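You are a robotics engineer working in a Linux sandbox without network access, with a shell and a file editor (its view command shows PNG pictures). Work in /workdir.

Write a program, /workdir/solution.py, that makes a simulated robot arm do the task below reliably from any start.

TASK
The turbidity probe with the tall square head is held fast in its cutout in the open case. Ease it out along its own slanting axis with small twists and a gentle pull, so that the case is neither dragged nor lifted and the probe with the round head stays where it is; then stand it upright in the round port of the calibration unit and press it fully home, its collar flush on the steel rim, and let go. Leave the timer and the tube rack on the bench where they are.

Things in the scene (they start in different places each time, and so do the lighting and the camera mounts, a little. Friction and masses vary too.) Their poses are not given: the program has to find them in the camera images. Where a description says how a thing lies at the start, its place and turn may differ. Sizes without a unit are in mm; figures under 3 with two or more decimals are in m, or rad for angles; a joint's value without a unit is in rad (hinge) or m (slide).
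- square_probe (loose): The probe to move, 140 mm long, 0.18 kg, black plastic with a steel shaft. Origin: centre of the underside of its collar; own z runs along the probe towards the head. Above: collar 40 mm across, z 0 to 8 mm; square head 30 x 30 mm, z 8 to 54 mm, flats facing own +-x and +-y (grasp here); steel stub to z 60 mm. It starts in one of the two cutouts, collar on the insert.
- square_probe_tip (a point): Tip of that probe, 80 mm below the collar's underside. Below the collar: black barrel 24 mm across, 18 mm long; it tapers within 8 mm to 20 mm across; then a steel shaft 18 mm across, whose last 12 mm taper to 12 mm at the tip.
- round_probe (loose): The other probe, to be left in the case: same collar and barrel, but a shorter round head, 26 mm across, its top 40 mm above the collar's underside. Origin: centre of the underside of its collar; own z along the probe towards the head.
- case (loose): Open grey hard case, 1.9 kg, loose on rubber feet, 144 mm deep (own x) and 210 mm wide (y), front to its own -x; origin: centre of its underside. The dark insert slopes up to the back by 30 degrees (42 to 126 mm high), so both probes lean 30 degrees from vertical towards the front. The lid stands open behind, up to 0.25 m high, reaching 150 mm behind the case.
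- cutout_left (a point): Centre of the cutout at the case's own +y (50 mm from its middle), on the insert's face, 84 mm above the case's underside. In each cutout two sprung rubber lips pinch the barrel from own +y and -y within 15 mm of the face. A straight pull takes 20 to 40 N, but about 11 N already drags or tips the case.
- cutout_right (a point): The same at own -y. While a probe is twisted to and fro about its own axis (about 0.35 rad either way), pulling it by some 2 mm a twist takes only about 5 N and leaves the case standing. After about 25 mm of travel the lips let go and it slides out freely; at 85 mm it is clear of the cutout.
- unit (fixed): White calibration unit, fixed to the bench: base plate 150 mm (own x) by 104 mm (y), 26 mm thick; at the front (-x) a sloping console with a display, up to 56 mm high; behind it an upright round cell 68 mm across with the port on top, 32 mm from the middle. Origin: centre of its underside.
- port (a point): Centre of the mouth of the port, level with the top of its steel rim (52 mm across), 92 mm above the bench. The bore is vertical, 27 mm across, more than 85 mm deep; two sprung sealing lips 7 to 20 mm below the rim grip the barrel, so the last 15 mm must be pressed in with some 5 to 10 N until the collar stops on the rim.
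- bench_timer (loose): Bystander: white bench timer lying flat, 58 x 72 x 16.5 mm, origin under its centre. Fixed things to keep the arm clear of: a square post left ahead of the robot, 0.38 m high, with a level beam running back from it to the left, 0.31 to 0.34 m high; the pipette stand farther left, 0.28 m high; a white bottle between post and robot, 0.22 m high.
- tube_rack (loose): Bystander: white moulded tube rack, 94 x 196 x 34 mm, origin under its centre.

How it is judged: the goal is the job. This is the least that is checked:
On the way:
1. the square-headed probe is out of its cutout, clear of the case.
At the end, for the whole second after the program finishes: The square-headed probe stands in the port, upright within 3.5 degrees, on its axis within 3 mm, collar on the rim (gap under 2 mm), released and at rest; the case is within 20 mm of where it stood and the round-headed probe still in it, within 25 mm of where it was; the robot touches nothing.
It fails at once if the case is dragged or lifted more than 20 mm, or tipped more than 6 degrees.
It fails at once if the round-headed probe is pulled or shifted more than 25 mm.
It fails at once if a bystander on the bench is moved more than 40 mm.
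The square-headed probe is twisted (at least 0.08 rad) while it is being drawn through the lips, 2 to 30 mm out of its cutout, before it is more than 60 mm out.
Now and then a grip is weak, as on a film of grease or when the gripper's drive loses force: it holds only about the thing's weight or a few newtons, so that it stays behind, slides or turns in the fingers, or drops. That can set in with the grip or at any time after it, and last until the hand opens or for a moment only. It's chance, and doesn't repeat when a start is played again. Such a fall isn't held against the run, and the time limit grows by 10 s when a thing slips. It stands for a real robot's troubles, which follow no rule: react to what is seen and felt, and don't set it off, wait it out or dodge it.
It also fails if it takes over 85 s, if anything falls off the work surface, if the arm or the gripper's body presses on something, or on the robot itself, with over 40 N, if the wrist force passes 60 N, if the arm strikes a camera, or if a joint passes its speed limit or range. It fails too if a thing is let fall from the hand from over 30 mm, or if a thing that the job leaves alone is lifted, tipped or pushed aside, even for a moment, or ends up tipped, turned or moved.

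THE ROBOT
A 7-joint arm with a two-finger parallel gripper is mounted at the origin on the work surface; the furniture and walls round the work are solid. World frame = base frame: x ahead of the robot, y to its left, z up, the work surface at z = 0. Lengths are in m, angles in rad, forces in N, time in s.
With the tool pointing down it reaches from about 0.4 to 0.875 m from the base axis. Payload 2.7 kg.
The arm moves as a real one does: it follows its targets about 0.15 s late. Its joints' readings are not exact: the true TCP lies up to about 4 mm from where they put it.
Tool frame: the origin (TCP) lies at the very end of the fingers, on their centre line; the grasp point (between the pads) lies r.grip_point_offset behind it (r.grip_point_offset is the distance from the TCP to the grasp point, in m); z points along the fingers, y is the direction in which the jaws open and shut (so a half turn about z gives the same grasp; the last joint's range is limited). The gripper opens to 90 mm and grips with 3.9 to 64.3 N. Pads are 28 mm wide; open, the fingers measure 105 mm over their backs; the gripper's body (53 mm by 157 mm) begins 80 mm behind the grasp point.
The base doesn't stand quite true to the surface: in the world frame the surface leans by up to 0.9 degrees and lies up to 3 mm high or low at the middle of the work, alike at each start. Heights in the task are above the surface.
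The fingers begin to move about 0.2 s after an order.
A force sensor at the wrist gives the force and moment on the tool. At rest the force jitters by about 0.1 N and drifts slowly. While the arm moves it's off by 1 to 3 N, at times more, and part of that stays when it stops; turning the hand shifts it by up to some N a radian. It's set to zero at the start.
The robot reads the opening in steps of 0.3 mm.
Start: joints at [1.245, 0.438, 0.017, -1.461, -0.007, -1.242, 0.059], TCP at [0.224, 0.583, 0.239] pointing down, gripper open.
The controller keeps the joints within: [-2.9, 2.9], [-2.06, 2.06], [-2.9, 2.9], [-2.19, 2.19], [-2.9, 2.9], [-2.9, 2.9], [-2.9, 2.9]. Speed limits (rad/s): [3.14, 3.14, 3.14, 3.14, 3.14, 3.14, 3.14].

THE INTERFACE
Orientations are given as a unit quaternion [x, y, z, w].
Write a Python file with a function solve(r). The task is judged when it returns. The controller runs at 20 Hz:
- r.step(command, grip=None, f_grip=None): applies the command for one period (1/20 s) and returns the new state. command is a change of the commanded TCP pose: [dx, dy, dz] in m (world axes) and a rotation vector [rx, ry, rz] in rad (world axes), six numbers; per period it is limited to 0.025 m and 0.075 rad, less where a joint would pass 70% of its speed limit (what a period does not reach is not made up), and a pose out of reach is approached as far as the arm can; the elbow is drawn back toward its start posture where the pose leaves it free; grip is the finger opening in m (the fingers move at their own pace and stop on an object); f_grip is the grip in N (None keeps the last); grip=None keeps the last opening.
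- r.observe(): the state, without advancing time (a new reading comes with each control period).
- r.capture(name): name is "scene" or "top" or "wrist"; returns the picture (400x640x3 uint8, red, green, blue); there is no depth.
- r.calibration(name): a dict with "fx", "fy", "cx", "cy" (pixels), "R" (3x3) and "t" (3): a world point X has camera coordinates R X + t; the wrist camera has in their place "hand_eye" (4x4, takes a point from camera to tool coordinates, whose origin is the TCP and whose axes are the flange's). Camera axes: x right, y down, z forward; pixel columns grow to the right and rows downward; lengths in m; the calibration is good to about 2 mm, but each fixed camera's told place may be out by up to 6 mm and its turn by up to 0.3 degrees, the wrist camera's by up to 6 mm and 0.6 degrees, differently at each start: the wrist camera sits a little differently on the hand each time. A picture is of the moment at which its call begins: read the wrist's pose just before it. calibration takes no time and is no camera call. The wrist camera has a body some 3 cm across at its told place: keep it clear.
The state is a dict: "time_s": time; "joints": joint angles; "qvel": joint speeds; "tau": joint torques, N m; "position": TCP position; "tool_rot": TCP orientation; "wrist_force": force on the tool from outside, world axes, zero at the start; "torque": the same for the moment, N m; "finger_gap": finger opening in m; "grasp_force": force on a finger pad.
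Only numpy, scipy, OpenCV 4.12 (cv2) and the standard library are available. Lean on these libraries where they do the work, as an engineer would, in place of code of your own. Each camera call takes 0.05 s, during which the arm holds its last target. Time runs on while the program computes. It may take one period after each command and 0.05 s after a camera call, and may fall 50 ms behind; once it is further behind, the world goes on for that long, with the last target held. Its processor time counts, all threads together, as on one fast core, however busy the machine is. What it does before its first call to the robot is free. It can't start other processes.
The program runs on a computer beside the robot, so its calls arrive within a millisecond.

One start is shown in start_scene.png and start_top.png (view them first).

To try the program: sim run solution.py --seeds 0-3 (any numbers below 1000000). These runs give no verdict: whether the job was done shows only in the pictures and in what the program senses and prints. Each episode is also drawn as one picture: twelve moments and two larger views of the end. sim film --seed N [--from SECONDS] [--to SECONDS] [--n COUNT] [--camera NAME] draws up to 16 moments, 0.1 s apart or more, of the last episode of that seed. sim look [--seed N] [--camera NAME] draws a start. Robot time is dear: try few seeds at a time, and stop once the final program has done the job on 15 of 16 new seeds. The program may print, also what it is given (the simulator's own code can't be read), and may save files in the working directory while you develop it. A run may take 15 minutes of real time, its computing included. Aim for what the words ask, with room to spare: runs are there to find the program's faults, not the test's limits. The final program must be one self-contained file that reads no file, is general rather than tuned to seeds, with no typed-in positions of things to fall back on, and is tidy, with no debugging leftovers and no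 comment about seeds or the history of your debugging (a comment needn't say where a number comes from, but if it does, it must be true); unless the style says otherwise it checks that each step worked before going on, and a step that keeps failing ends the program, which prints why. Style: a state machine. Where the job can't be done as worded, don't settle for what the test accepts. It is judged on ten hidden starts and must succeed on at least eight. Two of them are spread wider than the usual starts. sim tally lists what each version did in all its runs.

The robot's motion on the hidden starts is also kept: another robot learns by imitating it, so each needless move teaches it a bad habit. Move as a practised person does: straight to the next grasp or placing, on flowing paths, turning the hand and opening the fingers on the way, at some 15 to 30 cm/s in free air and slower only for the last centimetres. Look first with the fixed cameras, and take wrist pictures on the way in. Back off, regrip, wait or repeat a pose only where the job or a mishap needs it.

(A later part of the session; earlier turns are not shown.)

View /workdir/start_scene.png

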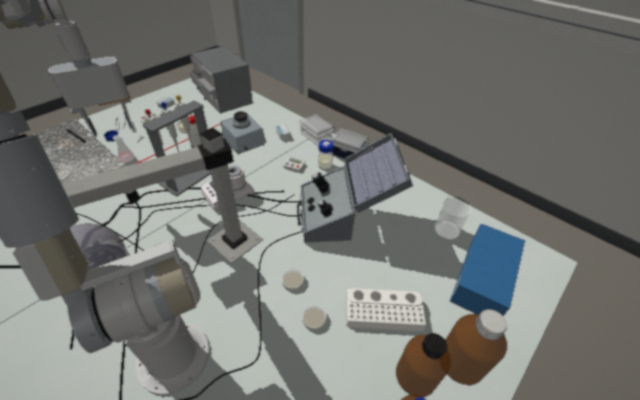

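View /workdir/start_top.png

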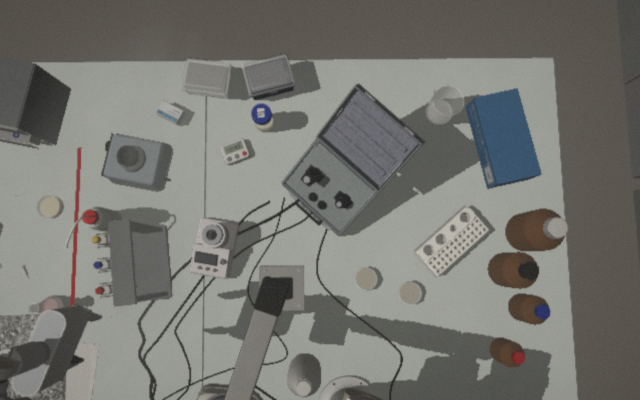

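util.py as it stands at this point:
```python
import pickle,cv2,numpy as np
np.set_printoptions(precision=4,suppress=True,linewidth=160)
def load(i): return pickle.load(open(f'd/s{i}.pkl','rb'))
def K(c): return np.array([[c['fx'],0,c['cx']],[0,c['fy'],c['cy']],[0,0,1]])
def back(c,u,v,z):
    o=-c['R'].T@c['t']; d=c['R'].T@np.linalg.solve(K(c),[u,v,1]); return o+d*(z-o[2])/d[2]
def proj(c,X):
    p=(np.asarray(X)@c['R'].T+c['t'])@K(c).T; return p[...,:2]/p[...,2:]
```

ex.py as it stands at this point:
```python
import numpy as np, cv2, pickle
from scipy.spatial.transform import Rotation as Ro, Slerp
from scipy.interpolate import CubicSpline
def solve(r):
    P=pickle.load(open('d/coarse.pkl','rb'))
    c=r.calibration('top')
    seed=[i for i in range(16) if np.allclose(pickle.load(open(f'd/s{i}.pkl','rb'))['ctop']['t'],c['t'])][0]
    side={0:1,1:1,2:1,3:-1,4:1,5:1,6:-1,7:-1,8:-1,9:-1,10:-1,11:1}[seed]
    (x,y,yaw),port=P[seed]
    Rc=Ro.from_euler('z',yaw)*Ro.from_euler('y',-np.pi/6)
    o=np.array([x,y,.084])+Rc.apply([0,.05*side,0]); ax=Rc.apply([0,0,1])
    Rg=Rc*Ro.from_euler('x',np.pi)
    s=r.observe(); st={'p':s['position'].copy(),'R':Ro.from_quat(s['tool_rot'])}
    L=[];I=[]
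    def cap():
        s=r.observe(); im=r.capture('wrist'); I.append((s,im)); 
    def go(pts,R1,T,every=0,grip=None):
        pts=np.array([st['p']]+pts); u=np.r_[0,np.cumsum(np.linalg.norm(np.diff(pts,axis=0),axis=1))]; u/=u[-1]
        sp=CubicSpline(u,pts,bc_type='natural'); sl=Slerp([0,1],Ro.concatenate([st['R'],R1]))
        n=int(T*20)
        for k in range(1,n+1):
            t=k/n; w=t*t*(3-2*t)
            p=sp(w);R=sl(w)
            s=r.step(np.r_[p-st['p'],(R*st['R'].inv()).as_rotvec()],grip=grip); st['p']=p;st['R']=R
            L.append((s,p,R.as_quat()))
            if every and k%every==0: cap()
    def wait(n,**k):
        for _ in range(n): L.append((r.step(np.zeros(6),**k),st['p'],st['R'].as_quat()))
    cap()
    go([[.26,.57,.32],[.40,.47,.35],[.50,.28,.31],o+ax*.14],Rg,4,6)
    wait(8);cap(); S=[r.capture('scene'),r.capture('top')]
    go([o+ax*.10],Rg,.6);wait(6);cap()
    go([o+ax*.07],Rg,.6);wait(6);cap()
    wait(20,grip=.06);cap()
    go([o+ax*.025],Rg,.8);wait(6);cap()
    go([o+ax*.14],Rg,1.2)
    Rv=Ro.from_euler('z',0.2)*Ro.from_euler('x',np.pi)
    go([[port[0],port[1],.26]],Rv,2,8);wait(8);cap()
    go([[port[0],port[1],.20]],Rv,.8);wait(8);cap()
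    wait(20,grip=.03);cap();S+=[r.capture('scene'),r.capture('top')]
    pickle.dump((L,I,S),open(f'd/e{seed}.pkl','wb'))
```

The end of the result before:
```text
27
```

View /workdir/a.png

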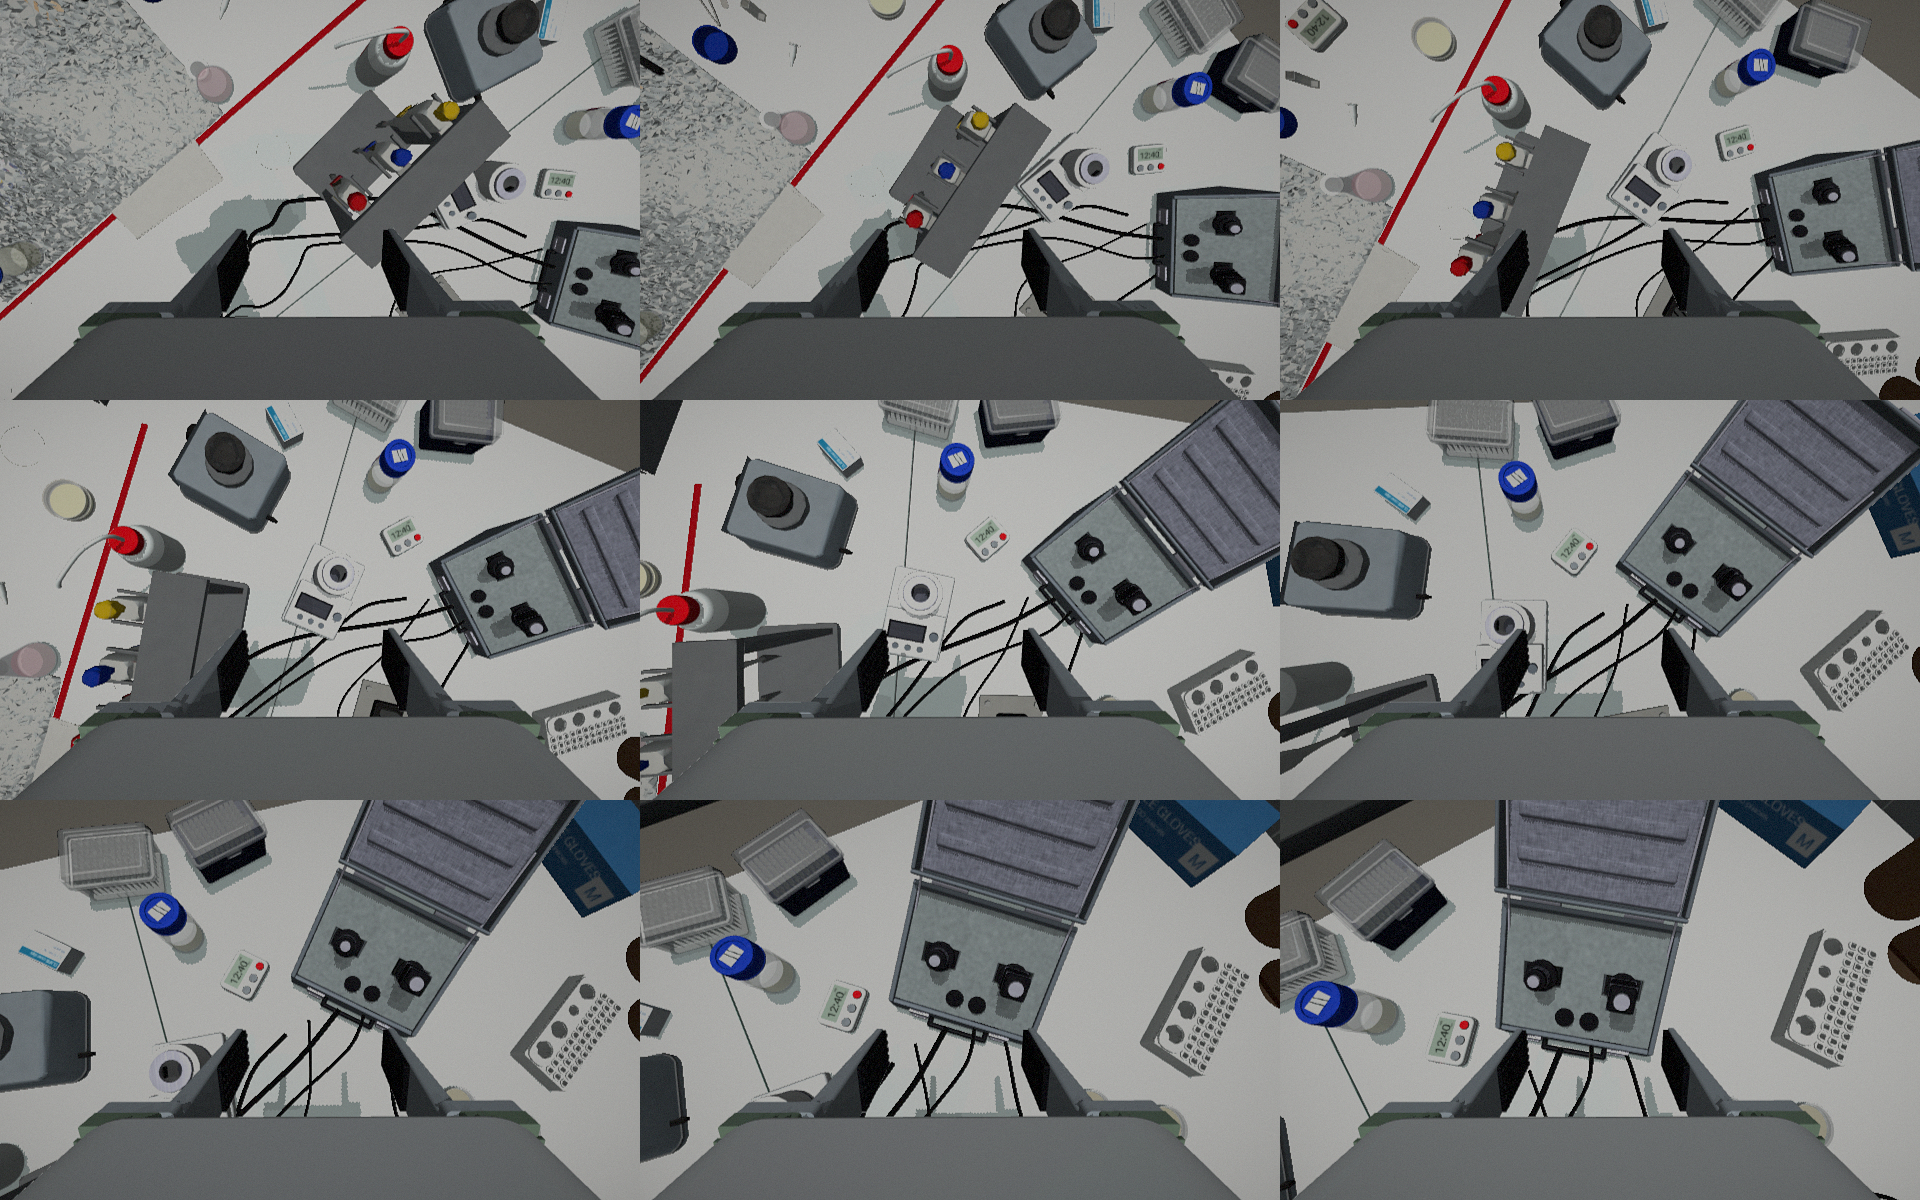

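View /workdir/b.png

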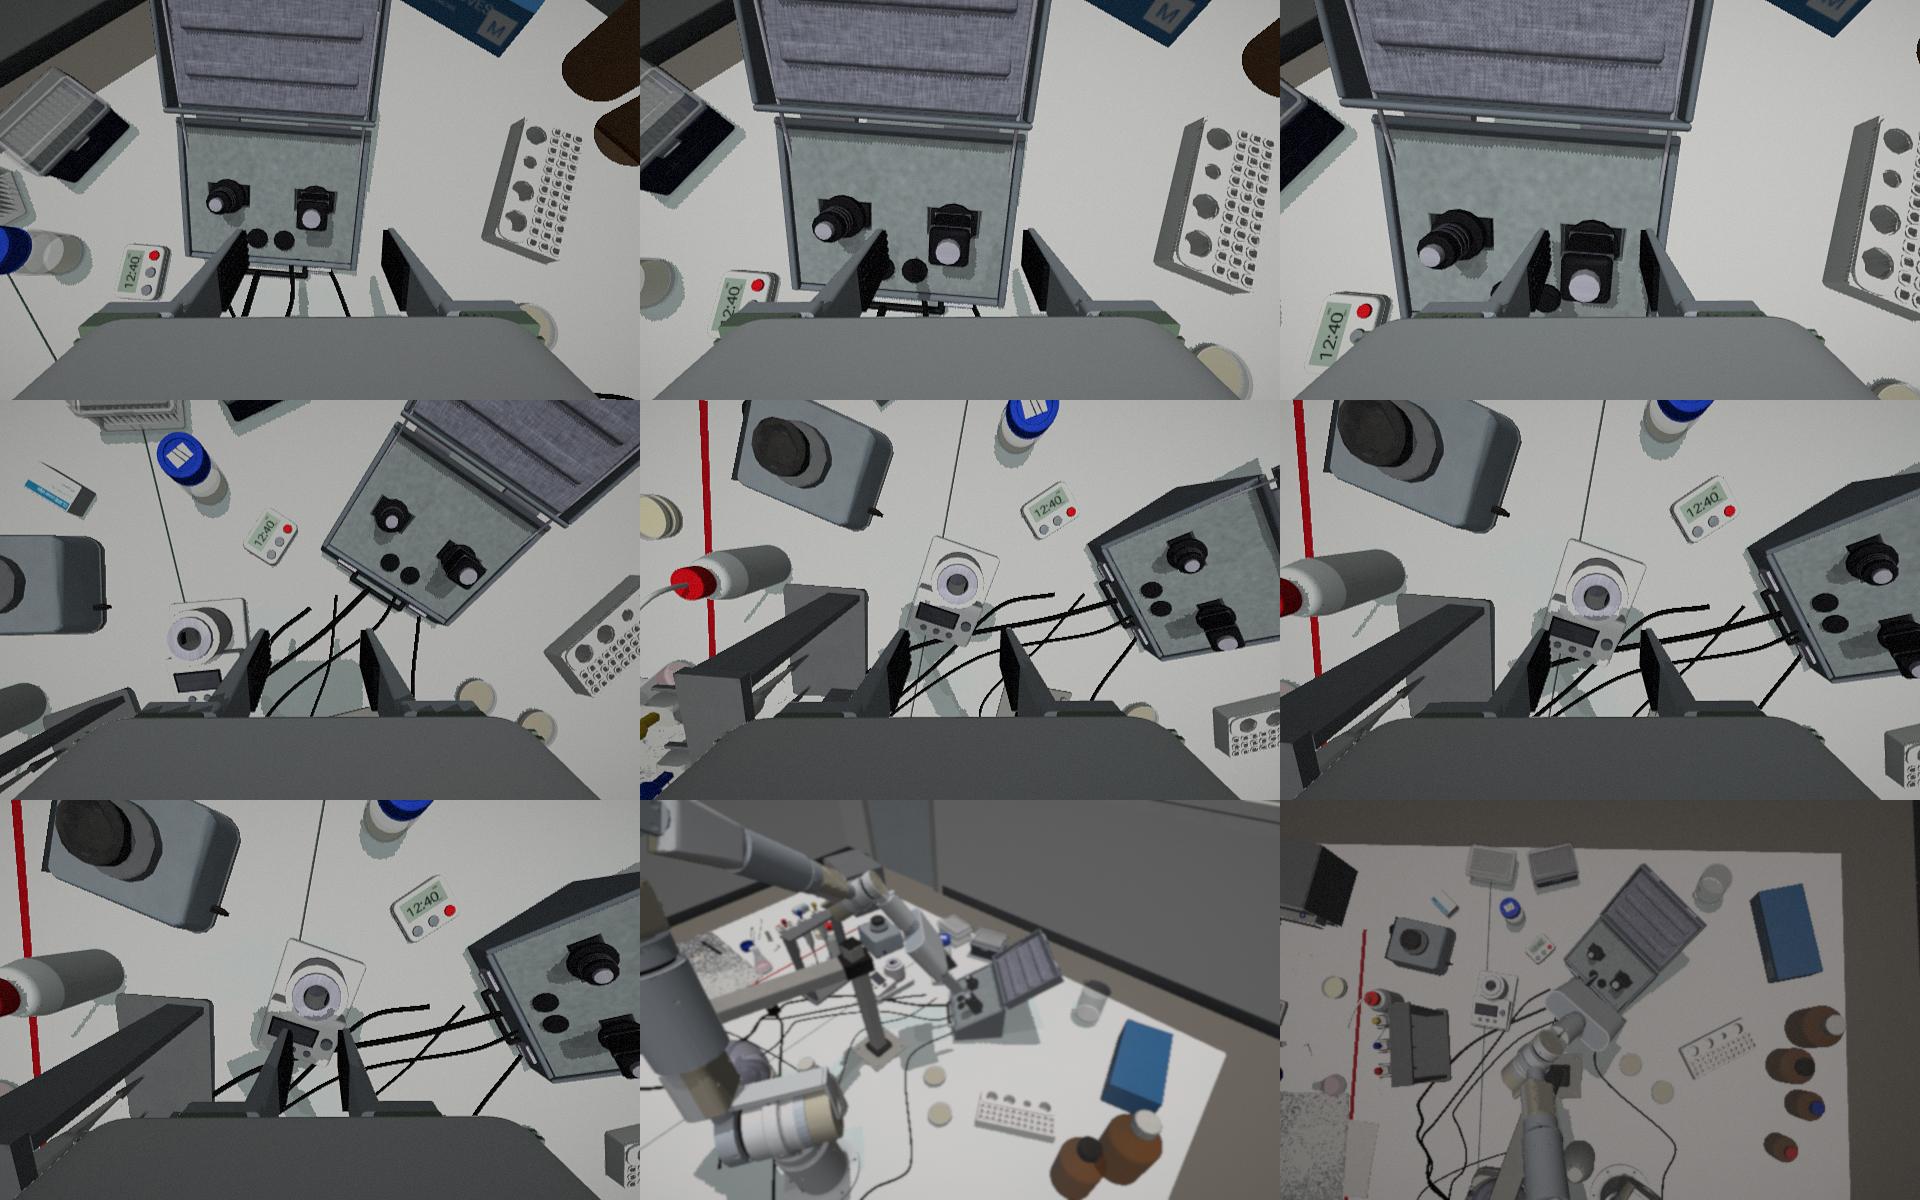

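```bash
cd /workdir; python3 - <<'E'
from util import *
from scipy.spatial.transform import Rotation as Ro
from scipy.optimize import least_squares
L=pickle.load(open('d/e6.pkl','rb'))[0]+pickle.load(open('d/e0.pkl','rb'))[0]
Q=np.array([l[0]['joints'] for l in L]);P=np.array([l[0]['position'] for l in L]);RR=Ro.from_quat([l[0]['tool_rot'] for l in L])
def rots(Q):
    R=Ro.identity(len(Q));out=[R]
    for j,(a,s) in enumerate(zip('zyzyzyz',[1,1,1,-1,1,-1,1])):
        R=R*Ro.from_euler(a,s*Q[:,j:j+1]); out.append(R)
    return out
o=rots(Q)
print((o[-1].inv()*RR).as_rotvec()[::60])
A=np.concatenate([o[k].as_matrix() for k in(1,3,5,7)],2).reshape(-1,12)
x=np.linalg.lstsq(A,P.ravel(),rcond=None)[0];print(x.reshape(-1,3),np.std(A@x-P.ravel()))
print(Q[::25])
for l in L[:230:4]: print('%.2f'%l[0]['time_s'],(l[0]['position']-l[1])*1000,l[0]['wrist_force'],l[0]['torque'],l[0]['finger_gap'])
L,I,S=pickle.load(open('d/e6.pkl','rb'))
L0,I0,S=pickle.load(open('d/e0.pkl','rb'))
z=lambda im,a,b:cv2.resize(im[a:a+160,b:b+200,::-1],None,fx=4,fy=4,interpolation=cv2.INTER_CUBIC)
g=lambda im:(255*(im/255.)**.6).astype('u1')
cv2.imwrite('a.png',g(np.vstack([np.hstack([z(J[15][1],170,200),z(J[18][1],170,210),z(J[26][1],130,210)]) for J in(I,I0)])))
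E
```

View /workdir/a.png

```text
[[ 0.      0.     -3.1416]
 [ 0.      0.      3.1416]
 [ 0.     -0.     -3.1416]
 [-0.      0.      3.1416]
 [ 0.     -0.      3.1416]
 [-0.      0.     -3.1416]
 [-0.     -0.     -3.1416]
 [ 0.      0.      3.1416]
 [-0.      0.      3.1416]
 [ 0.      0.      3.1416]]
[[ 0.      0.0707  0.2588]
 [ 0.     -0.0598  0.4993]
 [-0.     -0.0437  0.4342]
 [ 0.      0.      0.3317]] 4.151296003221709e-16
[[ 1.2451  0.4393  0.0166 -1.4623 -0.0073 -1.2418  0.0585]
 [ 1.2327  0.3629 -0.089  -1.3357 -0.084  -1.3852  0.3485]
 [ 1.0698  0.2499 -0.3805 -1.6765 -0.271  -1.0624  0.8463]
 [ 0.9953  0.2589 -0.6041 -2.0318 -0.488  -0.707   1.4275]
 [ 0.9246  0.3486 -0.6204 -2.0658 -0.4858 -0.5767  1.4448]
 [ 0.8666  0.4161 -0.6028 -2.0751 -0.4757 -0.4846  1.4331]
 [ 0.8539  0.4312 -0.5995 -2.0764 -0.4742 -0.4634  1.4312]
 [ 0.8404  0.4672 -0.6044 -2.079  -0.4564 -0.429   1.4147]
 [ 0.9667  0.2671 -0.569  -1.9936 -0.4118 -0.7334  1.3026]
 [ 0.671   0.4161 -0.081  -1.45   -0.0081 -1.2401  0.4704]
 [ 0.6361  0.484  -0.0154 -1.4395  0.0077 -1.2175  0.42  ]
 [ 0.6279  0.4967 -0.0032 -1.4672  0.0008 -1.1777  0.4248]
 [ 1.2688  0.3948 -0.0407 -1.3581 -0.0551 -1.3636  0.2811]
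 [ 1.1514  0.3259 -0.3098 -1.4835 -0.2229 -1.2653  0.8405]
 [ 0.957   0.4541 -0.5054 -1.6809 -0.3316 -0.974   1.469 ]
 [ 0.8374  0.5277 -0.464  -1.6827 -0.3679 -0.9148  1.6186]
 [ 0.7464  0.5872 -0.4128 -1.7296 -0.4106 -0.7973  1.6488]
 [ 0.7229  0.5805 -0.3819 -1.7367 -0.4378 -0.7961  1.6692]
 [ 0.672   0.6384 -0.3676 -1.7548 -0.4616 -0.7112  1.6867]
 [ 0.7556  0.4808 -0.3327 -1.7029 -0.4546 -0.9488  1.6783]
 [ 0.5537  0.4445  0.0513 -1.4441 -0.177  -1.1843  0.7725]
 [ 0.5151  0.5435  0.1495 -1.2475 -0.0795 -1.351   0.4616]
 [ 0.5414  0.5795  0.1059 -1.326  -0.0621 -1.2395  0.4502]]
0.10 [-0.1116  0.0241 -0.3609] [-0.0386 -0.0686  0.0387] [-0.0055  0.0052  0.    ] 0.08968000000000001
0.30 [-2.6394  0.525  -8.553 ] [ 0.041  -0.0887 -0.075 ] [ 0.028  -0.0031  0.0035] 0.08968000000000001
0.55 [ -4.3778   1.2898 -14.0538] [ 0.3544  0.2902 -0.4774] [-0.0087  0.0009 -0.0002] 0.08968000000000001
0.80 [ -4.8461   2.3569 -12.2583] [-0.4464 -0.386   1.2178] [-0.0111 -0.0013  0.0038] 0.08968000000000001
1.00 [-11.7594   5.4133 -18.7239] [0.0199 0.4955 0.1619] [-0.0025  0.0574 -0.0025] 0.08968000000000001
1.25 [-19.8731  11.302  -12.4183] [ 1.5104 -0.6519  0.3511] [-0.0087  0.0847  0.0134] 0.08968000000000001
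1.50 [-20.5593  13.7919  -4.1307] [-0.0204 -1.8404  0.8023] [-0.0842  0.0062  0.0001] 0.08968000000000001
1.70 [-31.1429  25.2518   2.4944] [-0.2917  0.1437  0.8224] [0.0119 0.1068 0.0331] 0.08968000000000001
1.95 [-26.7495  26.7576   4.757 ] [ 0.5874 -0.395  -0.6528] [0.0055 0.1561 0.0518] 0.08968000000000001
2.20 [-16.5984  22.7626   4.6259] [ 1.9311 -2.218  -1.251 ] [-0.149   0.0952  0.0186] 0.08968000000000001
2.40 [-18.5383  35.7819   7.7701] [ 1.6565 -0.4943 -0.9699] [0.0071 0.1802 0.072 ] 0.08968000000000001
2.65 [-11.5093  33.1024   9.4113] [ 1.4211 -2.0139  2.4488] [0.0152 0.2088 0.0892] 0.08968000000000001
2.90 [-5.6031 24.8802  9.1509] [ 1.1957 -3.9898 -0.3881] [-0.1316  0.2294  0.0425] 0.08968000000000001
3.10 [-4.3175 34.3218 14.2601] [ 1.9909 -1.347   1.6788] [-0.0033  0.2551  0.0867] 0.08968000000000001
3.35 [-1.6728 28.5039 13.753 ] [ 1.9666 -1.7253  2.5007] [0.0228 0.258  0.1151] 0.08968000000000001
3.60 [-0.3944 19.4073 10.5165] [ 1.3752 -4.8008  1.0363] [-0.0525  0.3233  0.0621] 0.08968000000000001
3.80 [ 0.6441 24.504  14.3205] [ 1.3637 -3.1626  1.6719] [0.0423 0.3094 0.1055] 0.08968000000000001
4.05 [ 0.7375 17.7748 13.175 ] [ 0.9888 -3.7859  2.0307] [0.0489 0.3054 0.1203] 0.08968000000000001
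4.30 [0.4276 9.7777 8.4521] [ 0.7491 -4.1484  1.7976] [0.0152 0.3365 0.0889] 0.08968000000000001
4.50 [0.6371 8.6456 5.9973] [ 1.1474 -4.9615  1.4225] [0.0594 0.3172 0.1064] 0.08968000000000001
4.75 [0.183  1.4556 1.5532] [ 0.7657 -4.5757  1.6391] [0.0703 0.3333 0.0989] 0.08968000000000001
4.95 [0.287  0.5755 1.0075] [ 0.7097 -4.1921  1.4675] [0.0859 0.3238 0.1   ] 0.08968000000000001
5.30 [-0.062   0.7275  1.6435] [ 0.6441 -4.2218  1.5404] [0.086  0.3339 0.1043] 0.08968000000000001
5.50 [-3.3087  3.6575 10.8251] [ 0.9911 -4.3206  2.7348] [0.0622 0.3417 0.1061] 0.08968000000000001
5.70 [-4.1017  1.7304 13.4169] [ 0.4763 -3.7535  2.0437] [0.0858 0.3275 0.1094] 0.08968000000000001
5.90 [-1.2703 -2.2744  4.6549] [ 1.2786 -4.2942  1.1854] [0.0888 0.3255 0.1082] 0.08968000000000001
6.10 [ 0.2177 -0.7804  1.2299] [ 0.6779 -4.2767  1.877 ] [0.0803 0.3291 0.0984] 0.08968000000000001
6.35 [-1.1276  1.8646  4.9407] [ 0.9049 -4.0037  2.0268] [0.0782 0.3123 0.1102] 0.08968000000000001
6.55 [-3.5109  3.9749  9.9924] [ 0.4928 -4.7317  1.9176] [0.0792 0.3309 0.1032] 0.08968000000000001
6.75 [-2.6756  2.497   6.9268] [ 1.0356 -3.8547  1.2422] [0.0773 0.3386 0.109 ] 0.08968000000000001
6.95 [-0.2739  0.0926  1.0669] [ 0.9564 -4.2444  1.7671] [0.0753 0.3185 0.1069] 0.08968000000000001
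7.20 [0.2017 0.3068 0.8732] [ 0.7018 -4.3742  1.7081] [0.0776 0.3381 0.0968] 0.08968000000000001
7.40 [0.2092 0.3131 0.8731] [ 0.7632 -4.3935  1.8003] [0.0744 0.3416 0.1065] 0.087025
7.60 [0.2087 0.3195 0.874 ] [ 0.7426 -4.4376  1.7262] [0.0697 0.3361 0.1163] 0.0649
7.80 [0.2078 0.3103 0.8767] [ 0.6382 -4.3804  1.8965] [0.0665 0.341  0.1004] 0.060180000000000004
8.00 [0.2059 0.3181 0.869 ] [ 0.7545 -4.4532  1.8177] [0.0712 0.3296 0.1067] 0.059885
8.25 [0.0173 0.4798 1.3139] [ 0.7654 -4.3127  1.7709] [0.0737 0.3447 0.1045] 0.059885
8.45 [-2.1169  3.2485  8.3145] [ 0.5183 -4.0434  2.0396] [0.072  0.3343 0.095 ] 0.059885
8.65 [-4.2863  4.5585 11.1389] [ 1.0061 -4.2309  2.3024] [0.0739 0.3273 0.0938] 0.059885
8.85 [-3.7023  3.3889  9.2125] [ 0.5708 -4.6895  2.0771] [0.058  0.3331 0.1114] 0.059885
9.05 [-1.15    0.6957  2.6051] [ 1.1019 -4.5517  1.5107] [0.0891 0.3169 0.1085] 0.059885
9.25 [-0.456   0.661   0.2787] [ 0.8753 -4.786   1.4837] [0.0636 0.3277 0.1269] 0.059885
9.50 [ 1.1279 -0.6228 -4.5657] [ 1.1507 -5.3303  1.4173] [0.0319 0.3123 0.1215] 0.059885
9.70 [  4.138   -4.118  -15.8054] [ 1.1093 -4.5166  0.7457] [0.0786 0.3185 0.1072] 0.059885
9.90 [  5.3938  -6.6164 -18.6658] [ 0.8677 -3.389   1.6664] [0.0703 0.3101 0.1009] 0.059885
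10.10 [  5.7075  -5.7214 -19.3282] [ 0.8556 -4.1502  2.2946] [0.0623 0.3278 0.1107] 0.059885
10.30 [  4.3452  -4.2499 -16.0897] [ 1.1455 -4.8129  1.5068] [0.0688 0.3215 0.1105] 0.059885
10.50 [ 1.6978 -1.6042 -8.1623] [ 0.7356 -3.6127  1.9149] [0.0773 0.3152 0.1159] 0.059885
10.70 [-0.4141 -4.1885 -1.0011] [ 0.7489 -4.6307  1.6331] [0.091  0.3482 0.0997] 0.059885
10.90 [ -0.9172 -17.4201  -0.7638] [ 0.8379 -5.5108  2.2215] [0.0515 0.335  0.0936] 0.059885
11.15 [ -1.2875 -23.2191  -2.1339] [ 2.2075 -4.2864  1.4984] [0.0291 0.3083 0.0933] 0.059885
11.35 [ -1.9414 -31.4179  -3.7902] [ 1.3652 -3.6946  1.1846] [-0.0041  0.2597  0.1114] 0.059885
11.60 [ -1.5912 -31.4328  -0.4542] [ 1.2304 -4.9288  1.3132] [-0.0602  0.2428  0.0945] 0.059885
11.80 [ -1.8292 -35.2568   0.0733] [ 1.9627 -3.6227  1.6894] [-0.0484  0.1873  0.1081] 0.059885
12.05 [ -1.3267 -29.7828   1.3038] [ 0.5736 -4.0131  0.5318] [-0.1053  0.1363  0.0877] 0.059885
12.25 [ -1.1625 -28.0853   1.9188] [ 1.8381 -3.787   0.4316] [-0.0581  0.0563  0.1055] 0.059885
12.50 [ -0.4057 -18.0314   3.5555] [ 1.9147 -2.5381  0.1224] [-0.0879  0.0086  0.0974] 0.059885
12.70 [ 0.0987 -9.4334  4.7182] [ 0.5483 -1.9517  0.4948] [-0.0551 -0.0334  0.0853] 0.059885
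```

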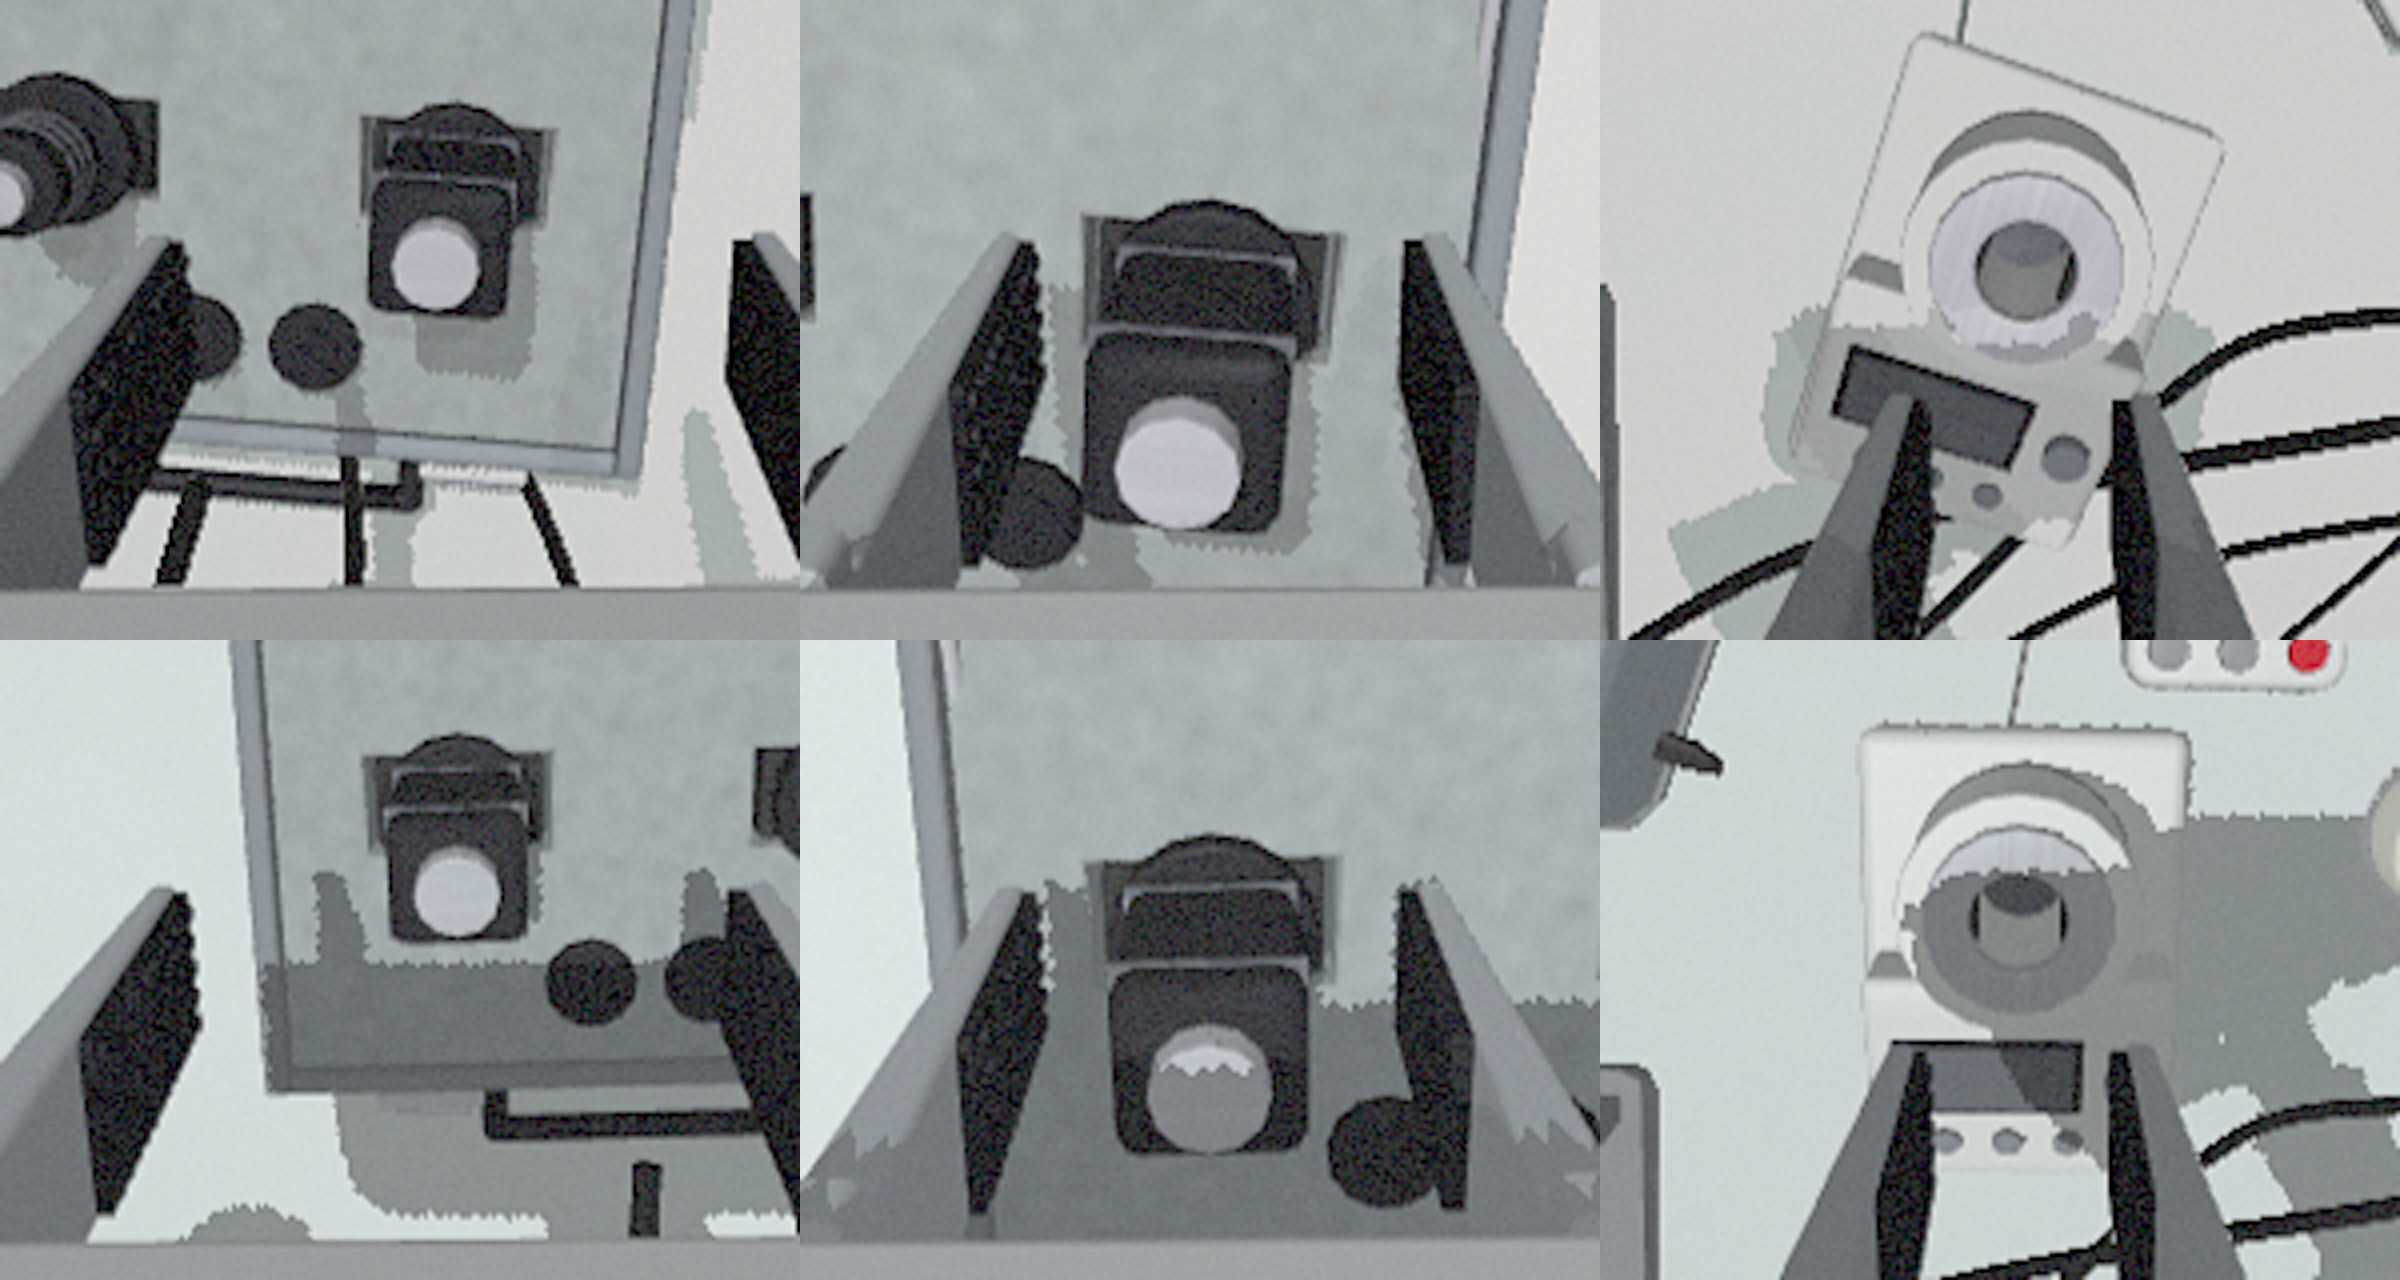

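```bash
cd /workdir; cat > vis.py <<'E'
from collections import namedtuple
import cv2, numpy as np
from scipy.spatial.transform import Rotation

def pose(shift=(0, 0, 0), turn=(0, 0, 0)):
    T = np.eye(4)
    T[:3, :3] = cv2.Rodrigues(np.array(turn, float))[0]
    T[:3, 3] = shift
    return T
def apply(T, p): return np.asarray(p) @ T[:3, :3].T + T[:3, 3]
inv=np.linalg.inv
def tool_pose(s): return pose(s['position'],Rotation.from_quat(s['tool_rot']).as_rotvec())
def disc(r, z, x=0., y=0., n=32):
    a=np.linspace(0,2*np.pi,n,endpoint=False)
    return np.c_[x+r*np.cos(a),y+r*np.sin(a),np.full(n,z)]
def cylinder(r,z0,z1): return np.r_[disc(r,z0),disc(r,z1)]
def box(xs,ys,zs): return np.array([(x,y,z) for x in xs for y in ys for z in zs],float)
def rounded(h,r,z0,z1): return np.vstack([disc(r,z,x,y,12) for z in(z0,z1) for x in(r-h,h-r) for y in(r-h,h-r)])
Part=namedtuple('Part','points shade hidden_by')
class View:
    def __init__(s,img,K,T,mask=()):
        s.img=img; s.K=K; s.T=T; s.mask=mask
        s.g=cv2.GaussianBlur(np.log(cv2.cvtColor(img,cv2.COLOR_RGB2GRAY).astype('f4')+25),(0,0),.7)
    def project(s,P):
        p=apply(s.T,P)@s.K.T; return p[:,:2]/p[:,2:]
def hull(uv):
    return cv2.convexHull(uv.astype('f4'),returnPoints=False)[:,0]
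def inside(poly,uv,m):
    e=np.roll(poly,-1,0)-poly; n=np.c_[e[:,1],-e[:,0]]; n/=np.linalg.norm(n,axis=1,keepdims=True)+1e-9
    return (uv@n.T-(n*poly).sum(1)).max(1)<m
def samples(view,parts):
    H={}
    for k,p in parts.items():
        uv=view.project(p.points); i=hull(uv); H[k]=(i,uv[i])
    out=[]
    for k,p in parts.items():
        if p.shade is None: continue
        i,poly=H[k]; e=np.roll(poly,-1,0)-poly; l=np.linalg.norm(e,axis=1)+1e-9; c=np.r_[0,np.cumsum(l)]
        t=np.arange(1,c[-1],max(2.5,c[-1]/80)); j=np.searchsorted(c,t)-1; w=((t-c[j])/l[j])[:,None]
        a,b=i[j],i[(j+1)%len(i)]
        uv=view.project(p.points[a]*(1-w)+p.points[b]*w); n=np.c_[e[j,1],-e[j,0]]/l[j,None]
        ok=(uv>4).all(1)&(uv<np.array(view.g.shape[::-1])-5).all(1)
        for o in p.hidden_by: ok&=~inside(H[o][1],uv,1.5)
        for o in view.mask: ok&=~inside(o,uv,2.5)
        out.append((k,a[ok],b[ok],w[ok],uv[ok],n[ok],p.shade))
    return out
def edges(view,uv,n,shade,reach):
    d=np.arange(-reach-1,reach+1.01,.5)
    m=(uv[:,None]+d[:,None]*n[:,None]).astype('f4')
    prof=cv2.remap(view.g,m[...,0],m[...,1],cv2.INTER_LINEAR,borderMode=cv2.BORDER_REPLICATE)
    prof=np.exp(prof)
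    g=(prof[:,2:]-prof[:,:-2]); lv=prof[:,1:-1]
    g=np.abs(g) if shade==0 else -shade*g
    c=g[:,1:-1]; peak=(c>=g[:,:-2])&(c>g[:,2:]); con=c/lv[:,1:-1]
    sc=np.where(peak,con,0)*np.exp(-.5*(d[2:-2]/reach)**2)
    k=sc.argmax(1); r=np.arange(len(k))
    g0,g1,g2=g[r,k],g[r,k+1],g[r,k+2]
    off=d[k+2]+.25*(g0-g2)/np.minimum(g0-2*g1+g2,-1e-6)
    return off,sc[r,k]>.045
def fit(model,x0,sigma,views,reaches=(8,4,2,2),start=None):
    x0=np.array(x0,float);x=x0.copy() if start is None else np.array(start,float); sigma=np.array(sigma,float)
    for reach in reaches:
        A=[];B=[];tot=0;dbg=[];names=[]
        for vi,view in enumerate(views):
            if vi==0 or getattr(model,'perview',0):
                m=(lambda x:model(x,vi)) if getattr(model,'perview',0) else model
                parts=m(x); moved=[m(x+1e-3*s) for s in np.diag(sigma)]
            for k,a,b,w,uv,n,shade in samples(view,parts):
                if not len(a): continue
                off,ok=edges(view,uv,n,shade,reach)
                J=np.stack([((view.project(q[k].points[a]*(1-w)+q[k].points[b]*w)-uv)*n).sum(1)*1e3 for q in moved],1)
                A.append(J[ok]);B.append(off[ok]);tot+=len(a);dbg.append((vi,k,uv,n,off,ok))
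        A=np.vstack(A);B=np.concatenate(B); dx=np.zeros(len(x))
        for it in range(6):
            w=1/(1+((B-A@dx)/(.25*reach))**2)**(1 if it<3 else 2)
            Hs=A.T@(A*w[:,None])+np.eye(len(x))
            dx=np.linalg.solve(Hs,A.T@(w*B)-(x-x0)/sigma)
        x+=dx*sigma
    return x,np.sum(abs(B-A@dx)<1)/tot,np.sqrt(np.diag(inv(Hs)))*sigma,dbg
def draw(view,dbg,vi=0,z=4,box=None):
    im=(255*(view.img[...,::-1]/255.)**.7).astype('u1')
    U=np.vstack([d[2] for d in dbg if d[0]==vi]); c=(U.min(0)+U.max(0))/2
    w,h=box or (200,160); x0=int(np.clip(c[0]-w/2,0,640-w));y0=int(np.clip(c[1]-h/2,0,400-h))
    im=cv2.resize(im[y0:y0+h,x0:x0+w],None,fx=z,fy=z,interpolation=cv2.INTER_CUBIC)
    for v,k,uv,n,off,ok in dbg:
        if v!=vi: continue
        for p,o,g in zip(uv,off,ok):
            q=(p-[x0,y0]+.5)*z-.5
            cv2.circle(im,(int(round(q[0])),int(round(q[1]))),1,(0,255,0) if g and abs(o)<1 else (0,0,255),-1)
    return im
E
cat > t1.py <<'E'
from util import *
from vis import *
d=load(0); HE=d['cwrist']['hand_eye']; KW=K(d['cwrist'])
for seed in (0,6):
    L,I,S=pickle.load(open(f'd/e{seed}.pkl','rb'))
    out=[]
    for k in (8,19,26):
        s,im=I[k]; v=View(im,KW,inv(HE)); g=s['finger_gap']/2
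        z=6; im=(255*(im[220:330,200:430,::-1]/255.)**.55).astype('u1'); im=cv2.resize(im,None,fx=z,fy=z,interpolation=cv2.INTER_CUBIC)
        for p in v.project(box((-.014,.014),(-g,g),(0,-.01,-.02,-.03,-.04))):
            q=(p-[200,220]+.5)*z; cv2.circle(im,(int(q[0]),int(q[1])),2,(0,0,255),-1)
        out.append(im)
    cv2.imwrite(f'a{seed}.png',np.vstack(out))
E
python3 t1.py
```

View /workdir/a0.png

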